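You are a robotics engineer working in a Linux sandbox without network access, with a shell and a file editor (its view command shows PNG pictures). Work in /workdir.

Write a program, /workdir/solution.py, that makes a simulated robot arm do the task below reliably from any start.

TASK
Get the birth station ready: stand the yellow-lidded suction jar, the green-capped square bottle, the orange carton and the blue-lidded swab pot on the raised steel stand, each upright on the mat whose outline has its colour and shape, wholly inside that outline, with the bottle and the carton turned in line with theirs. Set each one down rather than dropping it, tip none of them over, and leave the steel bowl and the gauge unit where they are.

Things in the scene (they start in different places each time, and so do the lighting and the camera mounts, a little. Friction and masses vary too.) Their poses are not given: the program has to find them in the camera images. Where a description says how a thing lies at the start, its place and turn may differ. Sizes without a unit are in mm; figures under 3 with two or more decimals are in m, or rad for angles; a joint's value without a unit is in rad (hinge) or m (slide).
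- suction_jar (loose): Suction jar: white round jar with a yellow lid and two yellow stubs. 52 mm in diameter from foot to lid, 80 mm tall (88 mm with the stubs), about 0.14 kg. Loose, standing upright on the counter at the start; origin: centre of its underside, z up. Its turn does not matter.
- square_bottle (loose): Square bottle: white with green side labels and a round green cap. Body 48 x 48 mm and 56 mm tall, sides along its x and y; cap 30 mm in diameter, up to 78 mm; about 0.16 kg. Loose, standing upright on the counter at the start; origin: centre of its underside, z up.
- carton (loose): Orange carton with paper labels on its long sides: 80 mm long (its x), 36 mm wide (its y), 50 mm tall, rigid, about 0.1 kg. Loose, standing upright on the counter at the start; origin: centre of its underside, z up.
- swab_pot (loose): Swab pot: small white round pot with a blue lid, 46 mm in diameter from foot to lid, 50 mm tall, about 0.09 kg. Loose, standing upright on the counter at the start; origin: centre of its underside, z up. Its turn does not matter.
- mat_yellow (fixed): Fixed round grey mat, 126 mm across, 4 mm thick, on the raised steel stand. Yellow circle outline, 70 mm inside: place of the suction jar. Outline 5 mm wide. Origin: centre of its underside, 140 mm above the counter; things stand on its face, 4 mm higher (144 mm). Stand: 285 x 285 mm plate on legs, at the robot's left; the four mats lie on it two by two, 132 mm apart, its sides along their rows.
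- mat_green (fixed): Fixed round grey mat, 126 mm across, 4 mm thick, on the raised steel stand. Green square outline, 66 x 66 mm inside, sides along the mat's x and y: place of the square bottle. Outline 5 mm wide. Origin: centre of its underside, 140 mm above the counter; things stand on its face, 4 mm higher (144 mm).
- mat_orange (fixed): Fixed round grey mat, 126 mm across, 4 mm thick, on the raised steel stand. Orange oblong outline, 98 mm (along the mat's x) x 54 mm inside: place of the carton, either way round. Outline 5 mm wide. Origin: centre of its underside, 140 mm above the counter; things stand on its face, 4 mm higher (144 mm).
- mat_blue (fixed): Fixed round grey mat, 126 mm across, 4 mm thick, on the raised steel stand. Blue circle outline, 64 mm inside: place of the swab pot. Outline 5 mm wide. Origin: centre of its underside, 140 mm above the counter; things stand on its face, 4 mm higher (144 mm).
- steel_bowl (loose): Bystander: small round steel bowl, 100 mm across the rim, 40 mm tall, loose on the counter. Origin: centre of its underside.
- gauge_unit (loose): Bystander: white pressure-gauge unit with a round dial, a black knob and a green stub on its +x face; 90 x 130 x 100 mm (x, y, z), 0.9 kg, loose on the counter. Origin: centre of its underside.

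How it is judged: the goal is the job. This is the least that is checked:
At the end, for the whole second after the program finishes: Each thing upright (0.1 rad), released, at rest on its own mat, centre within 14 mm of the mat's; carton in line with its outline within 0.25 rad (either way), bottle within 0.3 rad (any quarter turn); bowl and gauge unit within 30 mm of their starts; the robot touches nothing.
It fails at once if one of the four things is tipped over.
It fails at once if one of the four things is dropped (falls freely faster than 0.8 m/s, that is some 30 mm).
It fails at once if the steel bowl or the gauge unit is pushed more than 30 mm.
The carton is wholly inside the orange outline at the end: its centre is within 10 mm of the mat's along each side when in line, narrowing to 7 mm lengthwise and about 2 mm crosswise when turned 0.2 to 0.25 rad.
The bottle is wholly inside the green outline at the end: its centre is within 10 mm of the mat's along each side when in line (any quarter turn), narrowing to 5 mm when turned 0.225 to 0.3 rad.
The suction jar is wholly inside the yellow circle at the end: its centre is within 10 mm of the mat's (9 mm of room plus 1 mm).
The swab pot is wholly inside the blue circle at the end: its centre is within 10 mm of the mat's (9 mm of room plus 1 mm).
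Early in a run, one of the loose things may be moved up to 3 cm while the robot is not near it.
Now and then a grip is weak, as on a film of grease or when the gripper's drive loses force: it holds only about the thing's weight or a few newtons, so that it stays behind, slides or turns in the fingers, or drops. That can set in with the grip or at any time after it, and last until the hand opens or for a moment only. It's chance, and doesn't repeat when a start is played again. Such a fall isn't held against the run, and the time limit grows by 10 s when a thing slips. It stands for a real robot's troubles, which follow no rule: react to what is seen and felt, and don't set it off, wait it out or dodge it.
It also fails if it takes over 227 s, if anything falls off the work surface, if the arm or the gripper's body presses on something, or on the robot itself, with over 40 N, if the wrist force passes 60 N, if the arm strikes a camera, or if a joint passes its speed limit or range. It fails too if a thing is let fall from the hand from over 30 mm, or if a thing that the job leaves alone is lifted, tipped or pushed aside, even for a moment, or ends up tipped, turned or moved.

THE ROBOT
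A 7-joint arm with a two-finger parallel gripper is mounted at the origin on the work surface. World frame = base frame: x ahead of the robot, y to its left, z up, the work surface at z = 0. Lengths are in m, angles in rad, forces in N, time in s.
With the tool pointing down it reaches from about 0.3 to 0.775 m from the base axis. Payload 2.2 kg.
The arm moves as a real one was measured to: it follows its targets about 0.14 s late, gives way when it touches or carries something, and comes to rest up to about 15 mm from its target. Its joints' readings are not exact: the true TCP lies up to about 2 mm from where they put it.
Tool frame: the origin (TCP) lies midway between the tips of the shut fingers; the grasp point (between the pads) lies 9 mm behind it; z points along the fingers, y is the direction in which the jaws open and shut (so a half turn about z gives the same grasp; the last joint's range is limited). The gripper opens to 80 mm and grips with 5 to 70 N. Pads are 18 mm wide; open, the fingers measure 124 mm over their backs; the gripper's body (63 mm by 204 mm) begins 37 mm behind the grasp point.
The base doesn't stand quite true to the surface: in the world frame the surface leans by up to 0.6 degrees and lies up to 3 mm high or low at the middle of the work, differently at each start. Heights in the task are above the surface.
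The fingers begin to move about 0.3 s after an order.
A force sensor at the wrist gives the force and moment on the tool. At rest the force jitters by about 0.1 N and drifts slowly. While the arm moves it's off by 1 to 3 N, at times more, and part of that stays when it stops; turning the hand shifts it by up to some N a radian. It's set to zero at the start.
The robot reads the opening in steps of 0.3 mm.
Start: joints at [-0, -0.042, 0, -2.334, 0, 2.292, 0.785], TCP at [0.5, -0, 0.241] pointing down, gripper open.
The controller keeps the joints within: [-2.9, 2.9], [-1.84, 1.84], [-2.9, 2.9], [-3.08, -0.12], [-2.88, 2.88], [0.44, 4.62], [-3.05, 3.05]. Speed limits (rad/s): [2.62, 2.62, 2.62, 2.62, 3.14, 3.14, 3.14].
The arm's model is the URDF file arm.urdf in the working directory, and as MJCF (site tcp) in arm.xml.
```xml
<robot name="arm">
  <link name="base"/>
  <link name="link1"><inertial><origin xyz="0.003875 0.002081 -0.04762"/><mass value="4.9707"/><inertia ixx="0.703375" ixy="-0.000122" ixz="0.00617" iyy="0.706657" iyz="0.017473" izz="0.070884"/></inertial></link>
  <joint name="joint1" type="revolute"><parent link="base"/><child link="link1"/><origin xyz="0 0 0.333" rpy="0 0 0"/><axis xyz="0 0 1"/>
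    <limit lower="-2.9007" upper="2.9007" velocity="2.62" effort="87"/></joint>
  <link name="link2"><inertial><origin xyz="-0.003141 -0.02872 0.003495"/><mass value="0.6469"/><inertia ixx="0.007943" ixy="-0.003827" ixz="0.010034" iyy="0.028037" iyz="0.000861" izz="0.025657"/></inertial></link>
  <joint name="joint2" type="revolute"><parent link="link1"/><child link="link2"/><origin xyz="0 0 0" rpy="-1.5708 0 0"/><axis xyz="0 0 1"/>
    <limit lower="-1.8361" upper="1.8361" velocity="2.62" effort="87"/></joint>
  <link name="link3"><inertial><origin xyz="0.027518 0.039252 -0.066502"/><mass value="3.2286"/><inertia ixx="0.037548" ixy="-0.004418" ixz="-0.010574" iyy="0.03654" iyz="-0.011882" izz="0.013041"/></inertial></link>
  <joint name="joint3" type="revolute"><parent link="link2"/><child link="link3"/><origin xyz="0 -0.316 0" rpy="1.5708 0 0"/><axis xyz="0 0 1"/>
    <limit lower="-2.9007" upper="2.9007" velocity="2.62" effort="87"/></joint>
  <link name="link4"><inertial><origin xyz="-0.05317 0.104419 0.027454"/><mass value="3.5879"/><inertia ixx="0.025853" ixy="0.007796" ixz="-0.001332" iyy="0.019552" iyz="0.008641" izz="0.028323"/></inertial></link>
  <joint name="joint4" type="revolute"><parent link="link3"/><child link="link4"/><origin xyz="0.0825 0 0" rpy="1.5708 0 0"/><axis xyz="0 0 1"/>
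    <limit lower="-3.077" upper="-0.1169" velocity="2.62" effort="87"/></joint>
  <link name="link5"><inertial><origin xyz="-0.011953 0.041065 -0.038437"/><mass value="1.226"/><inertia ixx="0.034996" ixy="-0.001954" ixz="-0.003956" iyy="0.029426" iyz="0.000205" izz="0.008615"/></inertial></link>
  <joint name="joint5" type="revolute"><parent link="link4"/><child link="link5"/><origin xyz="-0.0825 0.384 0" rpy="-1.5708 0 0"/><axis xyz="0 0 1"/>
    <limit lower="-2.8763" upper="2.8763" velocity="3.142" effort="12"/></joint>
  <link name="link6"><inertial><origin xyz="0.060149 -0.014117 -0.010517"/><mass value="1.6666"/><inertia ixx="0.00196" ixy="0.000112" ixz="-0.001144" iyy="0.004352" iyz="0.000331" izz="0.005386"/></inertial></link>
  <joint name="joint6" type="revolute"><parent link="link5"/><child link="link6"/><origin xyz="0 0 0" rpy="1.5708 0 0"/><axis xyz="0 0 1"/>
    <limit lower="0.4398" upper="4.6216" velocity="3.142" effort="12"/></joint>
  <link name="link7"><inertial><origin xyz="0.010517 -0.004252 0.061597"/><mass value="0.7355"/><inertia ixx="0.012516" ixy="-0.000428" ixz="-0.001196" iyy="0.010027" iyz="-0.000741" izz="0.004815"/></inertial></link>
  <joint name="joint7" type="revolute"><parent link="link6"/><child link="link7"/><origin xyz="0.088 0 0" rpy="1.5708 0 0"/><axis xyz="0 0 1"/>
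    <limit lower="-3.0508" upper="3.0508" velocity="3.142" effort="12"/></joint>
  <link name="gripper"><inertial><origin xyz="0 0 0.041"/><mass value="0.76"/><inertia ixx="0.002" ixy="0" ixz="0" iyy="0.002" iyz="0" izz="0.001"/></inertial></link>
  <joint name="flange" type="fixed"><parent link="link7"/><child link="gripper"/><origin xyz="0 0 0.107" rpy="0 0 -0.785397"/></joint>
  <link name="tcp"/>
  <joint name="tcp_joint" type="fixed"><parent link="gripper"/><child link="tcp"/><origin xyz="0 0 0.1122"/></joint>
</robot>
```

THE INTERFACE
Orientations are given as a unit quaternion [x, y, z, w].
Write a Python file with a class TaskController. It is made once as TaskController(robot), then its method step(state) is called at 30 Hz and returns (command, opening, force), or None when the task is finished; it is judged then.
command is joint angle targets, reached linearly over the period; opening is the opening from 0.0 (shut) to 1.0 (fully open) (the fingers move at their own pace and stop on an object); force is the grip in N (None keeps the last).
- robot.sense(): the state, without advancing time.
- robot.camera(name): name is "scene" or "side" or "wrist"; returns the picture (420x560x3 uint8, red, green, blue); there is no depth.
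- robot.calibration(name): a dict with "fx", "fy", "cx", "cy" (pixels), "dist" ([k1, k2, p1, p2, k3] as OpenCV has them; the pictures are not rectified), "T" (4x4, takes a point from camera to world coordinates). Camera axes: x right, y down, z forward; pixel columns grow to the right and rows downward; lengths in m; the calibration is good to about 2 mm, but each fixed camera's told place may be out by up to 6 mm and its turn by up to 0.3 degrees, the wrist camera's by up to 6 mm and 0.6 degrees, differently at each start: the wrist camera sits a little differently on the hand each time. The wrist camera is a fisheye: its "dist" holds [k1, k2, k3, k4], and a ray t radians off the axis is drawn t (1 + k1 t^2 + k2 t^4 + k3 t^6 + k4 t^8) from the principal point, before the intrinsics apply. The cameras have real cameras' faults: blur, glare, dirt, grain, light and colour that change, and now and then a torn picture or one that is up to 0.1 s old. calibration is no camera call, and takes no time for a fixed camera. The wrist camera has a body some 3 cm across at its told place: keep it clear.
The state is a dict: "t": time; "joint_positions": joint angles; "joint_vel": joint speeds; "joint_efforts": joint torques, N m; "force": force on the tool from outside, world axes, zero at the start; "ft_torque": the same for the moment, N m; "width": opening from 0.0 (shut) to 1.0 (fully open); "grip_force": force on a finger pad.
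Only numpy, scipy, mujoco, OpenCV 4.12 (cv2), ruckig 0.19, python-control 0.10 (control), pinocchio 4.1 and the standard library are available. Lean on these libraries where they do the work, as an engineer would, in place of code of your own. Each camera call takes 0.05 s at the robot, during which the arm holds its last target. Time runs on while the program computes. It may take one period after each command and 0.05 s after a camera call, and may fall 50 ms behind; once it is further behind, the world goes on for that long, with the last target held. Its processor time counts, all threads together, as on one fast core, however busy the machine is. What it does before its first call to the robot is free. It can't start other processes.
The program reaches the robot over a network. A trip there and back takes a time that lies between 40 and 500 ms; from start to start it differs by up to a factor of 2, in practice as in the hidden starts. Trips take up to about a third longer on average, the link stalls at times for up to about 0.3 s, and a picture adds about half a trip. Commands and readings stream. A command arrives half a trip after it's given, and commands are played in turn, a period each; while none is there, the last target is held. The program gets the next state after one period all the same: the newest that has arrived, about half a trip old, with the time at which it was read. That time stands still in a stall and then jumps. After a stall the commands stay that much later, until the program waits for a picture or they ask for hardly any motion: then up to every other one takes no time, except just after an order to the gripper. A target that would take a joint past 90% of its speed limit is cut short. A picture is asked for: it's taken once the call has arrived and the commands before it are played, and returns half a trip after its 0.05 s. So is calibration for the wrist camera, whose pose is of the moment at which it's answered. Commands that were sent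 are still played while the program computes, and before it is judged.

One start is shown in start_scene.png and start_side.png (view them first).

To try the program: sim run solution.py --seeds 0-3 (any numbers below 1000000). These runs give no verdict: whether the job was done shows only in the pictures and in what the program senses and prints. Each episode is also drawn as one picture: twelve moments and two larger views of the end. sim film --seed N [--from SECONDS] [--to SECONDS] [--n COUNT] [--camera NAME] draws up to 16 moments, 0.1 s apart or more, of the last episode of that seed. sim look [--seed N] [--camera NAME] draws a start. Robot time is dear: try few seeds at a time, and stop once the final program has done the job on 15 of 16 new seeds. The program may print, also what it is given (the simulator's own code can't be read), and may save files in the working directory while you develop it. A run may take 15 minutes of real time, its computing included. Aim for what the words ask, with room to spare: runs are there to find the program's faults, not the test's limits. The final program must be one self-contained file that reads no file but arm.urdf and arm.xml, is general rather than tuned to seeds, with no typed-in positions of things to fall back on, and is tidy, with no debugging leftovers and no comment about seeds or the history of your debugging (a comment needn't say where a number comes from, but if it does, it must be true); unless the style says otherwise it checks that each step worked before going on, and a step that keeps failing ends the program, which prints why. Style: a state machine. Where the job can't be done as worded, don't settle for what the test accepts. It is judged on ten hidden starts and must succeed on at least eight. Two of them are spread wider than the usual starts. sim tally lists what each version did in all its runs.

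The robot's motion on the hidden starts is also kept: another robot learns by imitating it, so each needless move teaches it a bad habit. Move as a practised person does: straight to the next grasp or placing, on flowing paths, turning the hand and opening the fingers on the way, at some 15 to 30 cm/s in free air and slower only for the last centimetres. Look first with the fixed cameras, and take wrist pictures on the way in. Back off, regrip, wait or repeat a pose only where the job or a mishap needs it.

View /workdir/start_scene.png

View /workdir/start_side.png

```bash
cd /workdir; ls -la; cat arm.xml; sim --help; nproc; python -V
```

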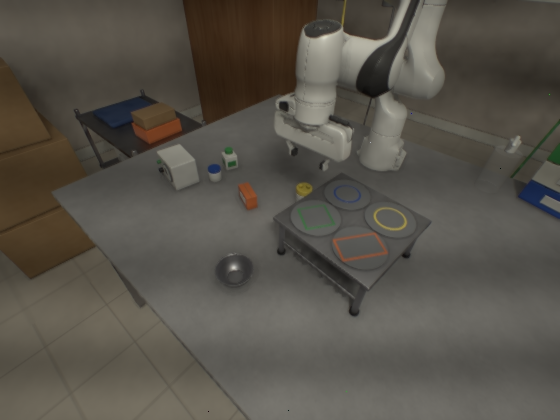

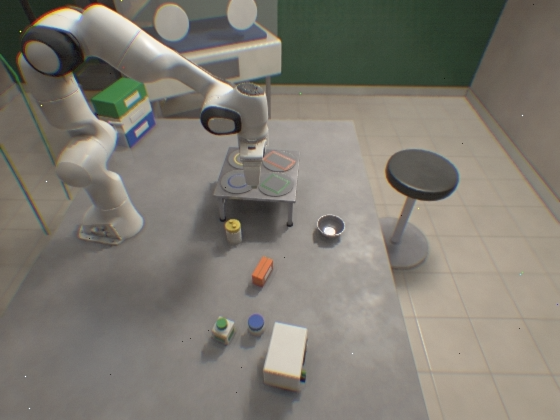

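```text
total 492
drwxr-xr-x  3 agent agent   4096 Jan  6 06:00 .
drwxr-xr-x 23 root  root    4096 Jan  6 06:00 ..
-rw-r--r--  1 agent agent   3568 Jan  1  1970 arm.urdf
-rw-r--r--  1 agent agent   2534 Jan  1  1970 arm.xml
drwxr-xr-x  2 agent agent   4096 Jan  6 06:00 pics
-rw-r--r--  1 agent agent 192839 Jan  1  1970 start_scene.png
-rw-r--r--  1 agent agent 285790 Jan  1  1970 start_side.png
<mujoco model="arm">
  <compiler angle="radian" eulerseq="XYZ"/>
  <worldbody>
    <body name="link1" pos="0 0 0.333" euler="0 0 0">
      <joint name="joint1" axis="0 0 1" range="-2.9007 2.9007" armature="0.258"/>
      <inertial pos="0.003875 0.002081 -0.04762" mass="4.9707" fullinertia="0.703375 0.706657 0.070884 -0.000122 0.00617 0.017473"/>
      <body name="link2" pos="0 0 0" euler="-1.5708 0 0">
        <joint name="joint2" axis="0 0 1" range="-1.8361 1.8361" armature="0.307"/>
        <inertial pos="-0.003141 -0.02872 0.003495" mass="0.6469" fullinertia="0.007943 0.028037 0.025657 -0.003827 0.010034 0.000861"/>
        <body name="link3" pos="0 -0.316 0" euler="1.5708 0 0">
          <joint name="joint3" axis="0 0 1" range="-2.9007 2.9007" armature="0.185"/>
          <inertial pos="0.027518 0.039252 -0.066502" mass="3.2286" fullinertia="0.037548 0.03654 0.013041 -0.004418 -0.010574 -0.011882"/>
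          <body name="link4" pos="0.0825 0 0" euler="1.5708 0 0">
            <joint name="joint4" axis="0 0 1" range="-3.077 -0.1169" armature="0.19"/>
            <inertial pos="-0.05317 0.104419 0.027454" mass="3.5879" fullinertia="0.025853 0.019552 0.028323 0.007796 -0.001332 0.008641"/>
            <body name="link5" pos="-0.0825 0.384 0" euler="-1.5708 0 0">
              <joint name="joint5" axis="0 0 1" range="-2.8763 2.8763" armature="0.03"/>
              <inertial pos="-0.011953 0.041065 -0.038437" mass="1.226" fullinertia="0.034996 0.029426 0.008615 -0.001954 -0.003956 0.000205"/>
              <body name="link6" pos="0 0 0" euler="1.5708 0 0">
                <joint name="joint6" axis="0 0 1" range="0.4398 4.6216" armature="0.056"/>
                <inertial pos="0.060149 -0.014117 -0.010517" mass="1.6666" fullinertia="0.00196 0.004352 0.005386 0.000112 -0.001144 0.000331"/>
                <body name="link7" pos="0.088 0 0" euler="1.5708 0 0">
                  <joint name="joint7" axis="0 0 1" range="-3.0508 3.0508" armature="0.037"/>
                  <inertial pos="0.010517 -0.004252 0.061597" mass="0.7355" fullinertia="0.012516 0.010027 0.004815 -0.000428 -0.001196 -0.000741"/>
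                  <body name="gripper" pos="0 0 0.107" euler="0 0 -0.785397">
                    <inertial pos="0 0 0.041" mass="0.76" diaginertia="0.002 0.002 0.001"/>
                    <site name="tcp" pos="0 0 0.1122"/>
                  </body>
                </body>
              </body>
            </body>
          </body>
        </body>
      </body>
    </body>
  </worldbody>
</mujoco>usage: sim [-h] {run,look,film,tally} ...

positional arguments:
  {run,look,film,tally}

options:
  -h, --help            show this help message and exit
4
Python 3.13.15
```

```bash
cd /workdir; sim run --help; sim look --help; sim film --help; sim tally; ls pics; for s in 1 2 3; do sim look --seed $s; done; sim look --seed 1 --camera wrist; ls pics
```

```text
usage: sim run [-h] [--seeds SEEDS] [--film] program

positional arguments:
  program

options:
  -h, --help     show this help message and exit
  --seeds SEEDS
  --film
usage: sim look [-h] [--seed SEED] [--camera CAMERA]

options:
  -h, --help       show this help message and exit
  --seed SEED
  --camera CAMERA
usage: sim film [-h] [--seed SEED] [--from START] [--to STOP] [--n N]
                [--camera CAMERA]

options:
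  -h, --help       show this help message and exit
  --seed SEED
  --from START
  --to STOP
  --n N
  --camera CAMERA
no runs yet
picture: /workdir/pics/look_1.png
picture: /workdir/pics/look_2.png
picture: /workdir/pics/look_3.png
picture: /workdir/pics/look_4.png
look_1.png
look_2.png
look_3.png
look_4.png
```

View /workdir/pics/look_1.png

View /workdir/pics/look_2.png

View /workdir/pics/look_4.png

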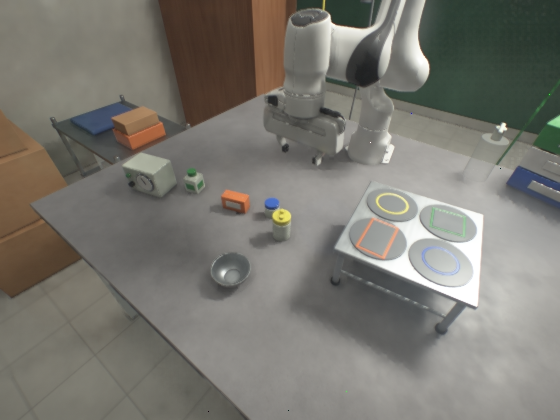

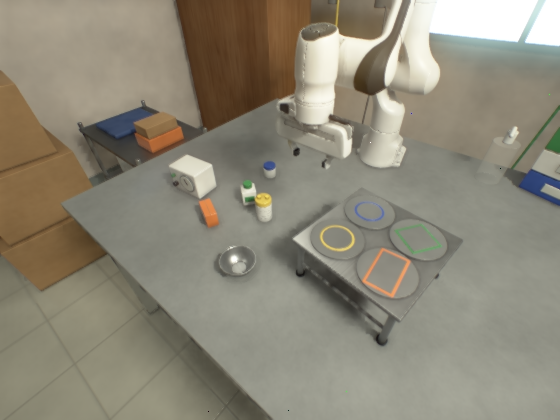

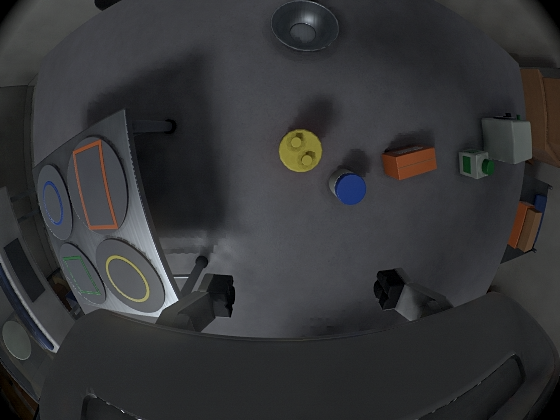

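```bash
cd /workdir; mkdir -p dev data; cat > dev/probe0.py <<'E'
import numpy as np, pickle, os, time
class TaskController:
    def __init__(s, robot):
        s.r=robot; s.n=0
    def step(s, st):
        r=s.r; d={'state':st}
        for c in ('scene','side','wrist'):
            t0=r.sense()['t']; d[c]=r.camera(c); t1=r.sense()['t']; d[c+'_cal']=r.calibration(c); t2=r.sense()['t']
            print(c,t0,t1,t2)
        n=len([f for f in os.listdir('data') if f.startswith('p0_')])
        k='%d_%d'%(n,os.getpid())
        pickle.dump(d,open('data/p0_%s.pkl'%k,'wb'))
        print(k)
        if n==0:
            print(st); print({c:d[c+'_cal'] for c in ('scene','side','wrist')})
        return None
E
time sim run dev/probe0.py --seeds 0-7; ls data
```

```text
seed 0: ran (3.93 s)
  peaks (forces smoothed over 0.04 s; joint_speed as a share of its limit): {'wrist_N': 0.04, 'joint_speed': 0.0}
  printed:
    scene 0.0 0.4833 0.4833
    side 0.4833 1.2667 1.2667
    wrist 1.2667 1.9417 2.375
    3_1170
seed 1: ran (3.68 s)
  peaks (forces smoothed over 0.04 s; joint_speed as a share of its limit): {'wrist_N': 0.03, 'joint_speed': 0.0}
  printed:
    scene 0.0 0.4333 0.4333
    side 0.4333 1.1583 1.1583
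    wrist 1.1583 1.7167 2.1833
    1_1173
seed 2: ran (3.05 s)
  peaks (forces smoothed over 0.04 s; joint_speed as a share of its limit): {'wrist_N': 0.03, 'joint_speed': 0.0}
  printed:
    scene 0.0 0.3333 0.3333
    side 0.3333 0.8167 0.8167
    wrist 0.8167 1.3167 1.6
    0_1175
    {'t': 0.0, 'joint_positions': array([-9.65128924e-05, -4.02524049e-02,  1.02287207e-04, -2.33379003e+00,
           -1.99557242e-06,  2.29227012e+00,  7.85400540e-01]), 'joint_vel': array([ 0.0005819 ,  0.00022571,  0.0002317 , -0.00115261,  0.00017015,
            0.00051107,  0.0002917 ]), 'joint_efforts': array([ -0.22029975, -26.87415209,  -0.25580505,  20.87335208,
             0.4850144 ,   2.33112234,  -0.07930179]), 'force': array([0., 0., 0.]), 'ft_torque': array([ 0.00135897,  0.00708985, -0.0038614 ]), 'grip_force': 0.0, 'width': 1.0009937888198757}
    {'scene': {'fx': 288.3222222222222, 'fy': 288.3222222222222, 'cx': 279.5, 'cy': 209.5, 'dist': array([-0.0091,  0.0116,  0.    ,  0.    ,  0.    ]), 'T': array([[-0.63834607,  0.52974744, -0.55846391,  1.03200033],
           [ 0.76962863,  0.42638875, -0.47525195,  0.35221943],
           [-0.01364077, -0.73318503, -0.67989238,  0.65208098],
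           [ 0.        ,  0.        ,  0.        ,  1.        ]])}, 'side': {'fx': 344.40875, 'fy': 343.95374999999996, 'cx': 277.53999999999996, 'cy': 210.83, 'dist': array([-0.04968,  0.05976, -0.0006 ,  0.00123, -0.02101]), 'T': array([[ 0.99991803,  0.00599498,  0.01131386,  0.56974577],
           [-0.00309922, -0.74402059,  0.6681495 , -0.81177195],
           [ 0.01242329, -0.66812979, -0.74394102,  0.95718014],
           [ 0.        ,  0.        ,  0.        ,  1.        ]])}, 'wrist': {'fx': 216.98250000000002, 'fy': 217.09449999999998, 'cx': 278.576, 'cy': 209.4195, 'dist': array([-0.02317,  0.00144, -0.00121, -0.00016]), 'T': array([[-3.19033049e-05, -9.39564216e-01, -3.42372725e-01,
             5.72561699e-01],
           [-9.99999092e-01,  4.91270739e-04, -1.25499813e-03,
             1.86143720e-02],
           [ 1.34734904e-03,  3.42372374e-01, -9.39563379e-01,
             3.32643614e-01],
           [ 0.00000000e+00,  0.00000000e+00,  0.00000000e+00,
             1.00000000e+00]])}}
seed 3: ran (4.17 s)
  peaks (forces smoothed over 0.04 s; joint_speed as a share of its limit): {'wrist_N': 0.03, 'joint_speed': 0.0}
  printed:
    scene 0.0 0.525 0.525
    side 0.525 1.3417 1.3417
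    wrist 1.3417 2.1833 2.6417
    2_1176
seed 4: ran (3.03 s)
  peaks (forces smoothed over 0.04 s; joint_speed as a share of its limit): {'wrist_N': 0.03, 'joint_speed': 0.0}
  printed:
    scene 0.0 0.3667 0.3667
    side 0.3667 0.8 0.8
    wrist 0.8 1.275 1.5917
    4_1716
seed 5: ran (4.28 s)
  peaks (forces smoothed over 0.04 s; joint_speed as a share of its limit): {'wrist_N': 0.03, 'joint_speed': 0.0}
  printed:
    scene 0.0 0.5667 0.5667
    side 0.5667 1.4083 1.4083
    wrist 1.4083 2.2083 2.7
    6_1746
seed 6: ran (3.75 s)
  peaks (forces smoothed over 0.04 s; joint_speed as a share of its limit): {'wrist_N': 0.03, 'joint_speed': 0.0}
  printed:
    scene 0.0 0.4833 0.4833
    side 0.4833 0.95 0.95
    wrist 0.95 1.8167 2.2417
    5_1749
seed 7: ran (3.7 s)
  peaks (forces smoothed over 0.04 s; joint_speed as a share of its limit): {'wrist_N': 0.03, 'joint_speed': 0.0}
  printed:
    scene 0.0 0.4583 0.4583
    side 0.4583 1.1333 1.1333
    wrist 1.1333 1.775 2.2083
    7_1801
8 run
p0_0_1175.pkl
p0_1_1173.pkl
p0_2_1176.pkl
p0_3_1170.pkl
p0_4_1716.pkl
p0_5_1749.pkl
p0_6_1746.pkl
p0_7_1801.pkl

real	0m31.099s
user	0m0.049s
sys	0m0.016s
```

```bash
cd /workdir; cat > dev/v0.py <<'E'
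import pickle,glob,cv2,numpy as np, mujoco
np.set_printoptions(precision=4,suppress=True,linewidth=150)
m=mujoco.MjModel.from_xml_path('arm.xml'); dd=mujoco.MjData(m)
rows=[]
for f in sorted(glob.glob('data/p0_*')):
    d=pickle.load(open(f,'rb'))
    rows.append(np.hstack([d[c] for c in('scene','side','wrist')])[:,:,::-1])
    dd.qpos[:]=d['state']['joint_positions']; mujoco.mj_kinematics(m,dd)
    T=np.eye(4);T[:3,:3]=dd.site_xmat[0].reshape(3,3);T[:3,3]=dd.site_xpos[0]
    print(f,(np.linalg.inv(T)@d['wrist_cal']['T'])[:3].ravel(), d['scene_cal']['T'][:3,3], d['side_cal']['T'][:3,3])
print(T)
cv2.imwrite('pics/a.png',np.vstack(rows[:4]));cv2.imwrite('pics/b.png',np.vstack(rows[4:]))
E
python dev/v0.py
```

View /workdir/pics/a.png

View /workdir/pics/b.png

```text
data/p0_0_1175.pkl [-0.     -0.94   -0.3412  0.0724  1.     -0.0005  0.0013 -0.0186 -0.0013 -0.3412  0.94   -0.0921] [1.032  0.3522 0.6521] [ 0.5697 -0.8118  0.9572]
data/p0_1_1173.pkl [-0.     -0.94   -0.3412  0.0724  1.     -0.0005  0.0013 -0.0186 -0.0014 -0.3412  0.94   -0.0921] [1.0218 0.3295 0.6209] [ 0.583  -0.8085  0.9416]
data/p0_2_1176.pkl [-0.     -0.94   -0.3412  0.0724  1.     -0.0005  0.0013 -0.0186 -0.0014 -0.3412  0.94   -0.0921] [1.0259 0.3394 0.6538] [ 0.546  -0.8022  0.923 ]
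data/p0_3_1170.pkl [-0.     -0.94   -0.3412  0.0724  1.     -0.0005  0.0013 -0.0186 -0.0014 -0.3412  0.94   -0.0921] [1.014  0.3469 0.6681] [ 0.5758 -0.8285  0.9252]
data/p0_4_1716.pkl [-0.     -0.94   -0.3412  0.0724  1.     -0.0005  0.0013 -0.0186 -0.0014 -0.3412  0.94   -0.0921] [1.0338 0.3675 0.6496] [ 0.5964 -0.8345  0.9602]
data/p0_5_1749.pkl [-0.     -0.94   -0.3412  0.0724  1.     -0.0005  0.0013 -0.0186 -0.0013 -0.3412  0.94   -0.0921] [1.0202 0.3436 0.6558] [ 0.5825 -0.8244  0.9412]
data/p0_6_1746.pkl [-0.     -0.94   -0.3412  0.0724  1.     -0.0005  0.0013 -0.0186 -0.0014 -0.3412  0.94   -0.0921] [1.0203 0.3328 0.6515] [ 0.5584 -0.8205  0.9392]
data/p0_7_1801.pkl [-0.     -0.94   -0.3412  0.0724  1.     -0.0005  0.0013 -0.0186 -0.0014 -0.3412  0.94   -0.0921] [1.0051 0.3283 0.6308] [ 0.5527 -0.8353  0.9423]
[[ 1.     -0.     -0.0013  0.5   ]
 [-0.     -1.      0.      0.    ]
 [-0.0013 -0.     -1.      0.2406]
 [ 0.      0.      0.      1.    ]]
```

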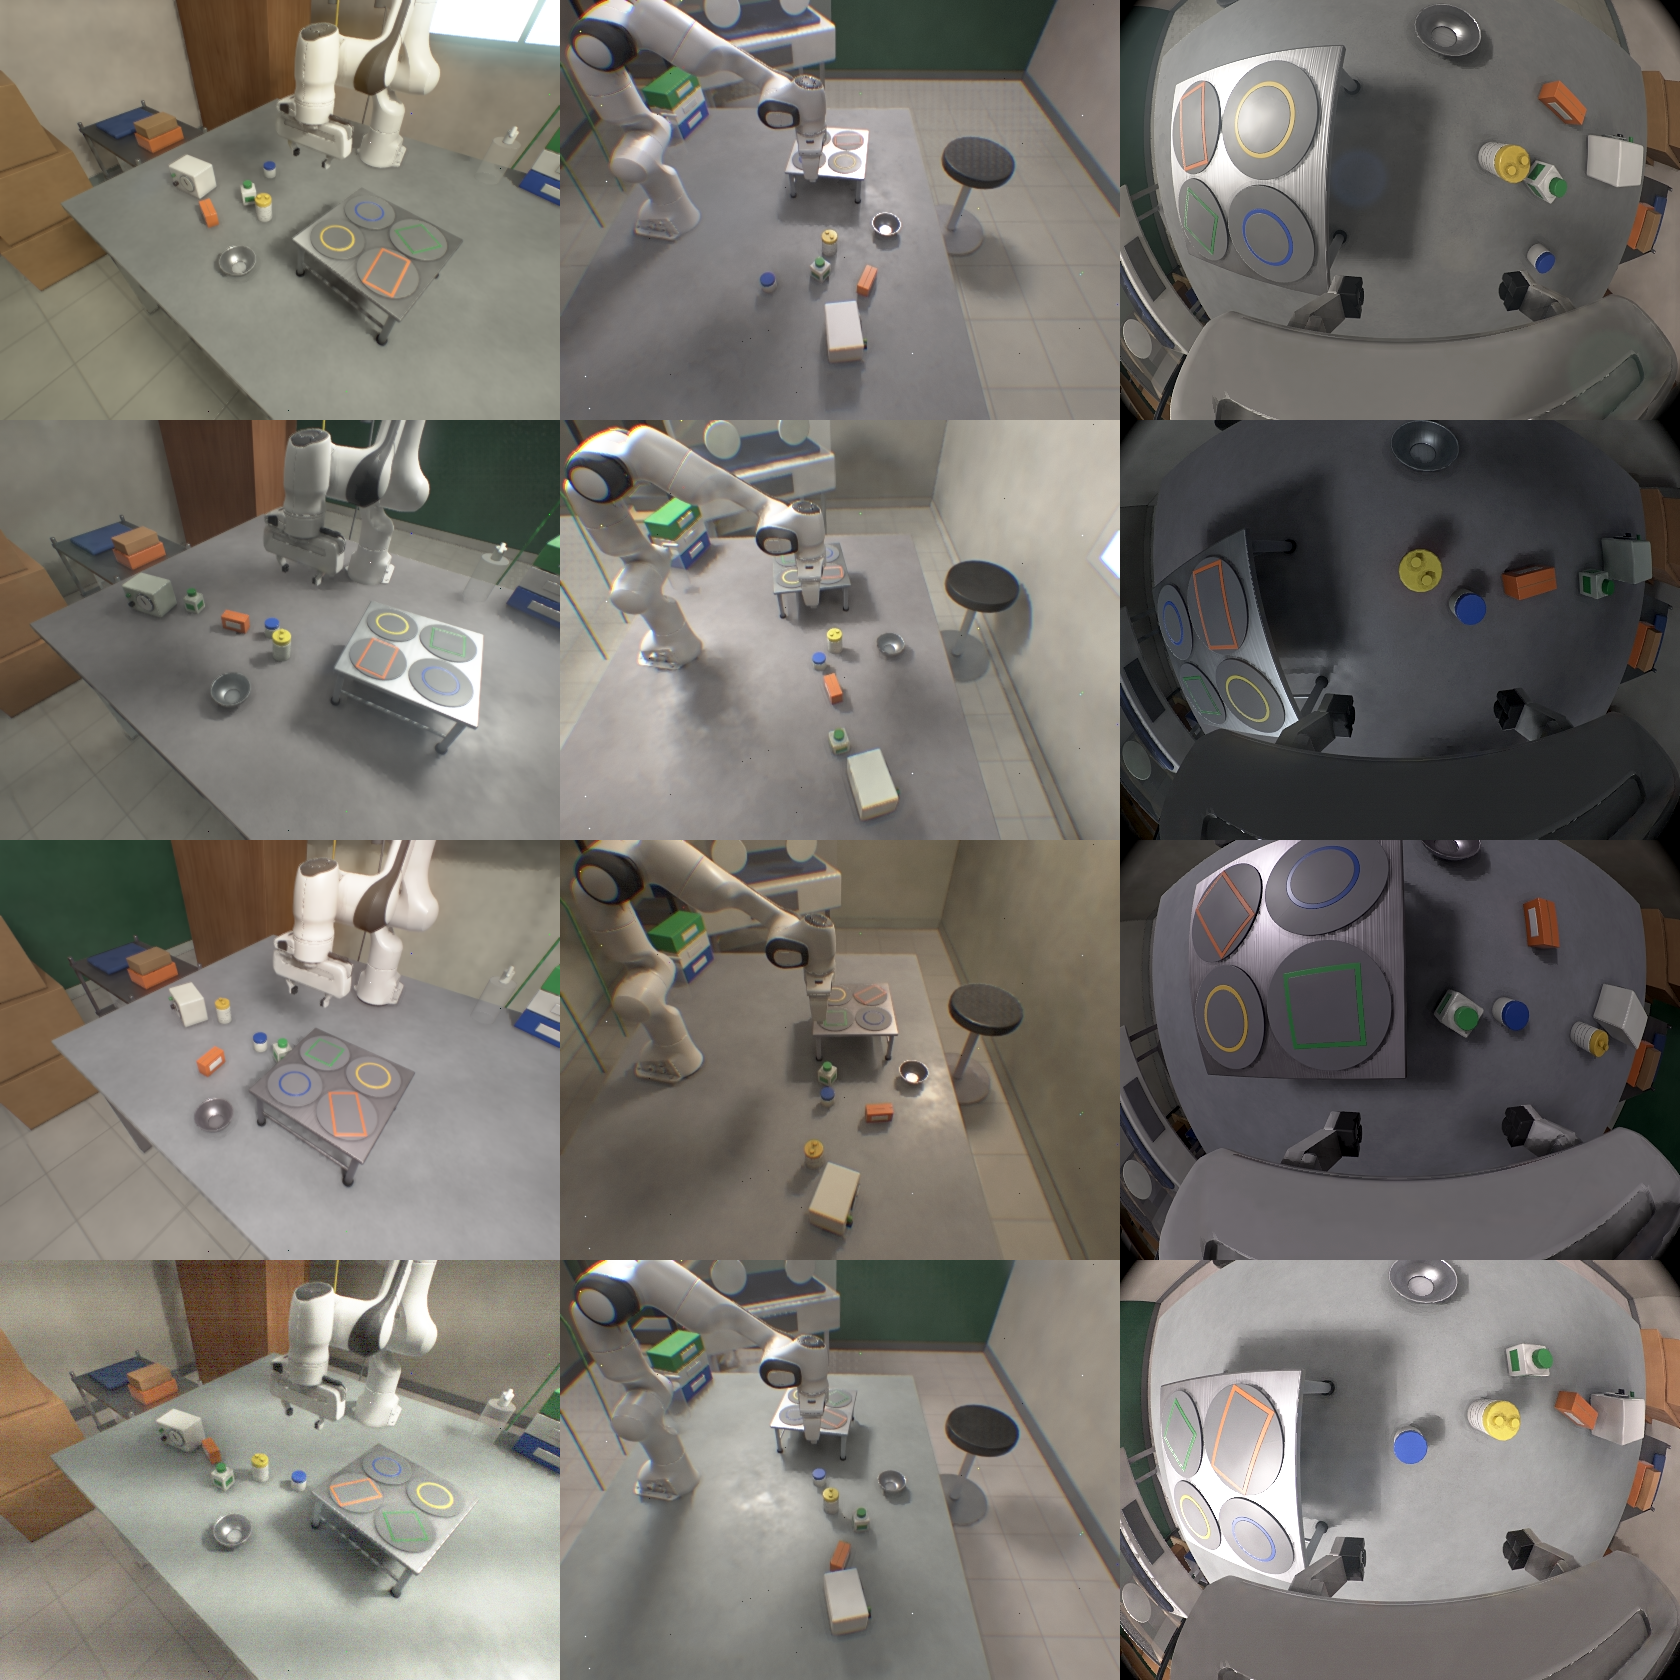

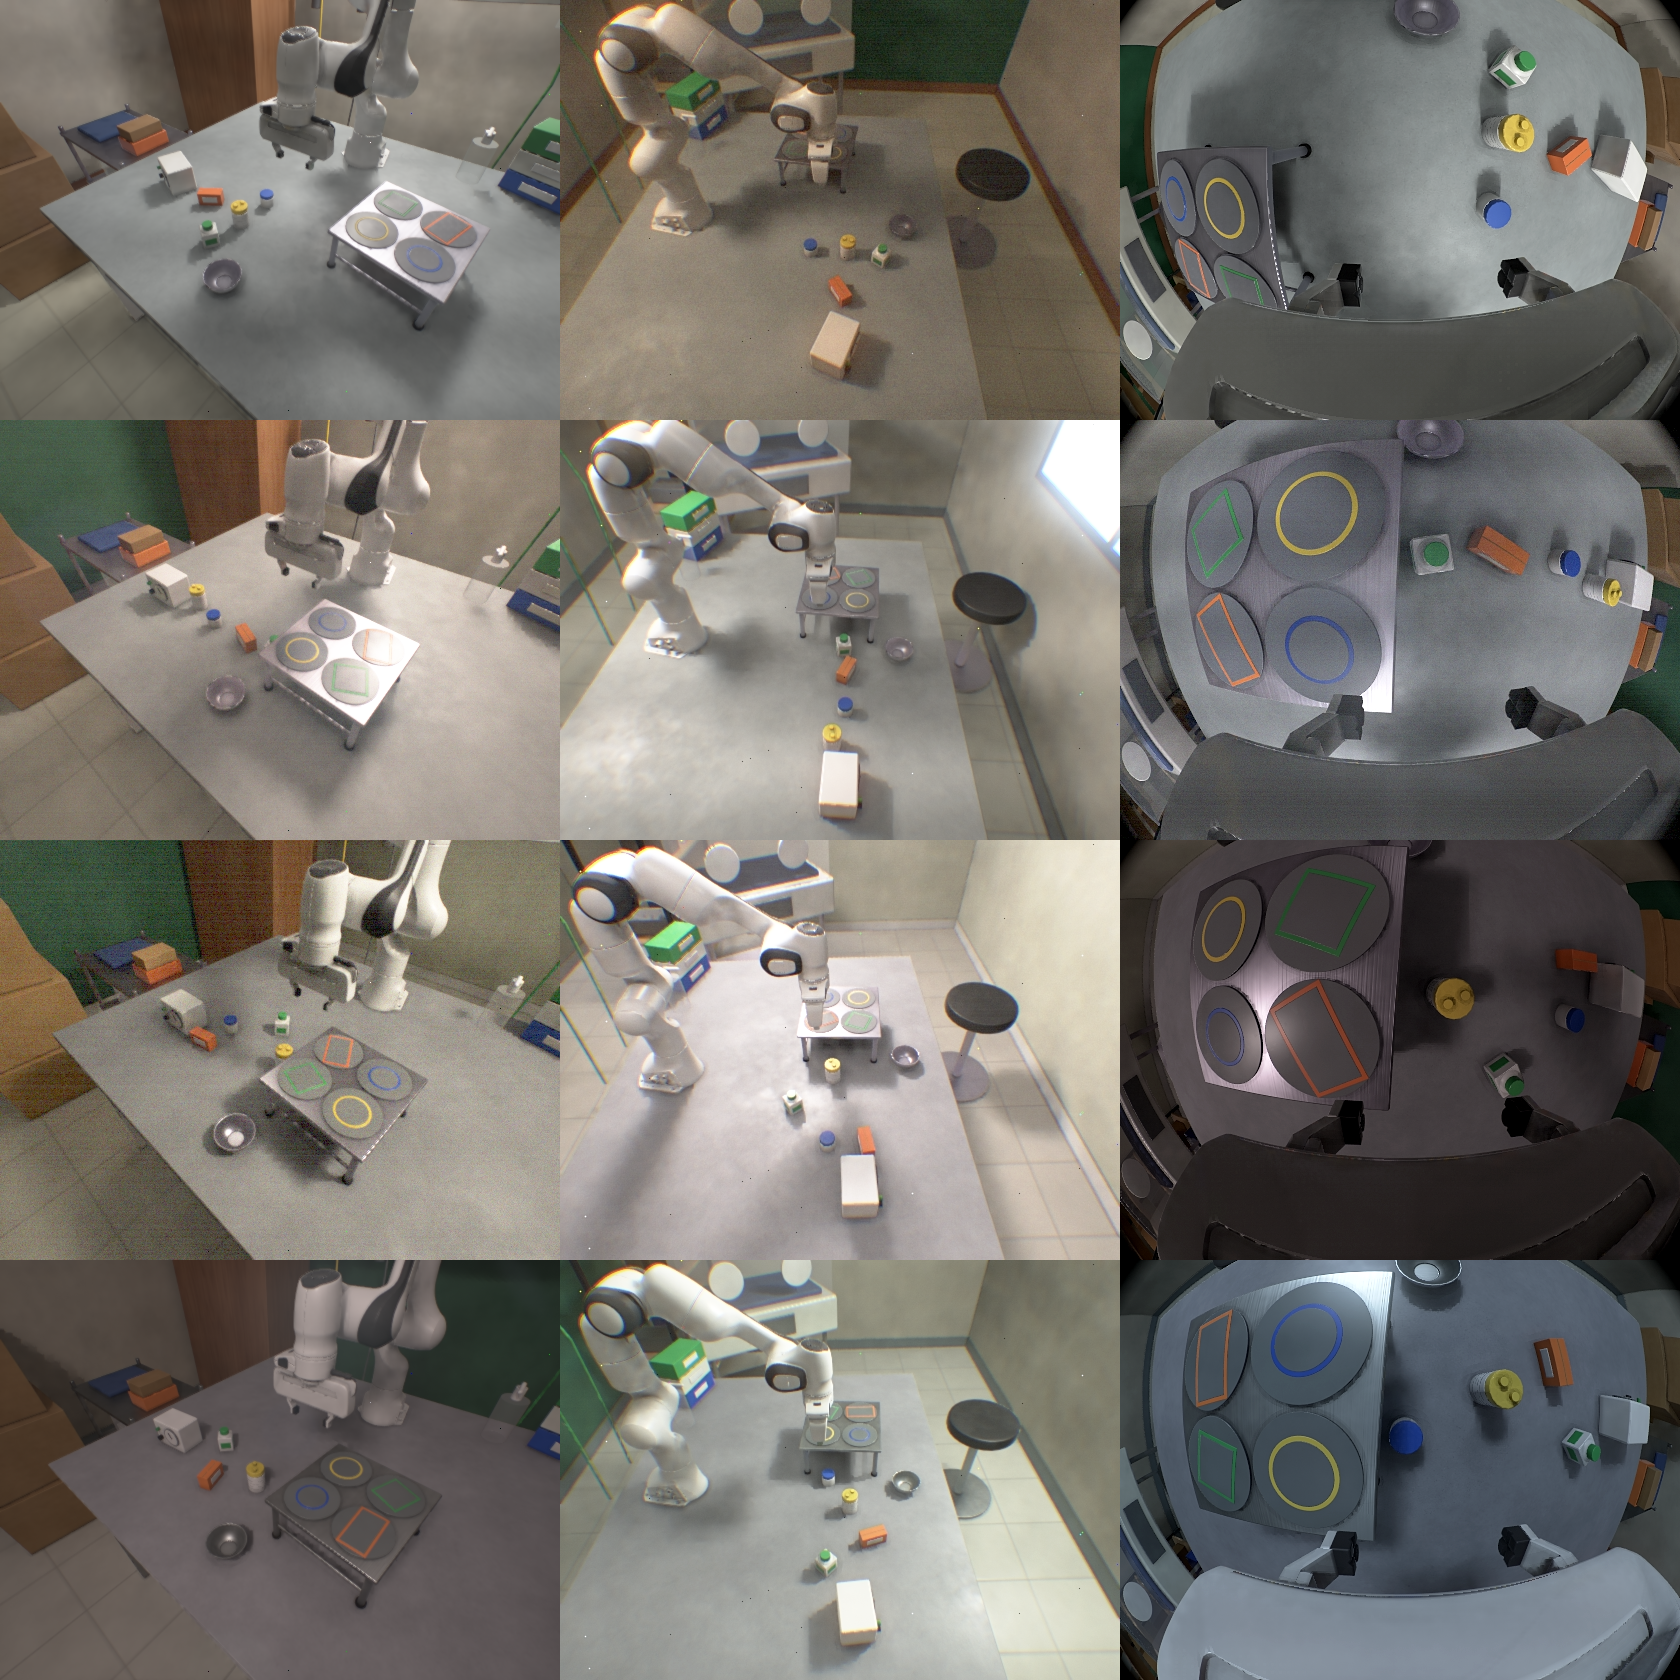

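```bash
cd /workdir; cat > dev/probe1.py <<'E'
import numpy as np, pickle, os, time, mujoco
from scipy.spatial.transform import Rotation as Rot
m=mujoco.MjModel.from_xml_path('arm.xml'); dd=mujoco.MjData(m)
Q0=np.array([0,-0.042,0,-2.334,0,2.292,0.785])
def fk(q):
    dd.qpos[:]=q; mujoco.mj_kinematics(m,dd); mujoco.mj_comPos(m,dd)
    J=np.zeros((6,7)); mujoco.mj_jacSite(m,dd,J[:3],J[3:],0)
    return dd.site_xpos[0].copy(),dd.site_xmat[0].reshape(3,3).copy(),J
def ik(p,yaw,q):
    R=Rot.from_euler('z',yaw).as_matrix()@np.diag([1,-1,-1.]); q=q.copy()
    idx=[0,1,3,4,5,6]
    for i in range(6):
        pp,RR,J=fk(q); e=np.r_[p-pp,Rot.from_matrix(R@RR.T).as_rotvec()]
        q[idx]+=np.linalg.solve(J[:,idx],e)
    return q
class TaskController:
    def __init__(s, robot):
        s.r=robot; s.log=[]; s.pics=[]; s.g=s.gen()
    def gen(s):
        q=Q0.copy(); cur=np.array([.5,0,.241,0])
        W=[(.55,-.15,.22,.8,1.5,1),(.55,-.15,.14,.8,1.3,1),(.55,-.15,.27,.8,1,0),(.5,.25,.28,-.6,2.2,1),(.5,.25,.2,-.6,1.6,1),(.5,.25,.29,-.6,1,0),(.42,-.05,.2,-1.4,2,1),(.42,-.05,.13,-1.4,1.3,0),(.42,-.05,.25,-1.4,1,0),(.65,.2,.27,1.3,2.5,1),(.65,.2,.21,1.3,2.5,0),(.66,-.1,.2,0,2,1),(.655,-.1,.2,0,.5,0),(.655,-.095,.2,0,.5,0),(.655,-.095,.195,0,.5,0)]
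        for k,w in enumerate(W):
            n=int(w[4]*30); w4=np.array(w[:4])
            for i in range(1,n+1):
                u=i/n; u=u**3*(10-15*u+6*u*u); x=cur+(w4-cur)*u
                q=ik(x[:3],x[3],q); yield q,(1.0 if k!=12 else 0.)
            cur=w4
            for i in range(30): yield q,(1.0 if k!=12 else 0.)
            if w[5]:
                im=s.r.camera('wrist'); st=s.r.sense(); cal=s.r.calibration('wrist'); s.pics.append((im,st,cal,s.r.sense()))
    def step(s, st):
        if not s.log:
            s.first={c:(s.r.camera(c),s.r.calibration(c)) for c in('scene','side','wrist')}; s.st0=st
        try: q,o=next(s.g)
        except StopIteration:
            pickle.dump((s.log,s.pics,s.first,s.st0),open('data/p1_%d.pkl'%os.getpid(),'wb')); print(os.getpid()); return None
        s.log.append((s.r.sense(),q.copy(),o,time.process_time()))
        return q,o,30
E
time sim run dev/probe1.py --seeds 2-3; ls data
python - <<'E'
import pickle,glob,cv2,numpy as np
fs=sorted(glob.glob('data/p0_*'))
a=[cv2.resize(pickle.load(open(fs[i],'rb'))['wrist'][y:y+180,x:x+260,::-1],None,fx=3,fy=3,interpolation=cv2.INTER_CUBIC) for i,x,y in[(0,290,70),(2,280,50),(3,280,60),(4,290,40)]]
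cv2.imwrite('pics/a.png',np.vstack([np.hstack(a[:2]),np.hstack(a[2:])]))
E
```

View /workdir/pics/a.png

```text
seed 2: ran (45.15 s)
  peaks (forces smoothed over 0.04 s; joint_speed as a share of its limit): {'wrist_N': 1.34, 'joint_speed': 0.57}
  printed:
    2458
seed 3: ran (50.08 s)
  peaks (forces smoothed over 0.04 s; joint_speed as a share of its limit): {'wrist_N': 1.45, 'joint_speed': 0.58}
  printed:
    2459
seed 2 drawn, picture: /workdir/pics/film_10_2.png
seed 3 drawn, picture: /workdir/pics/film_10_3.png
2 run
p0_0_1175.pkl
p0_1_1173.pkl
p0_2_1176.pkl
p0_3_1170.pkl
p0_4_1716.pkl
p0_5_1749.pkl
p0_6_1746.pkl
p0_7_1801.pkl
p1_2458.pkl
p1_2459.pkl

real	0m33.282s
user	0m0.034s
sys	0m0.008s
```

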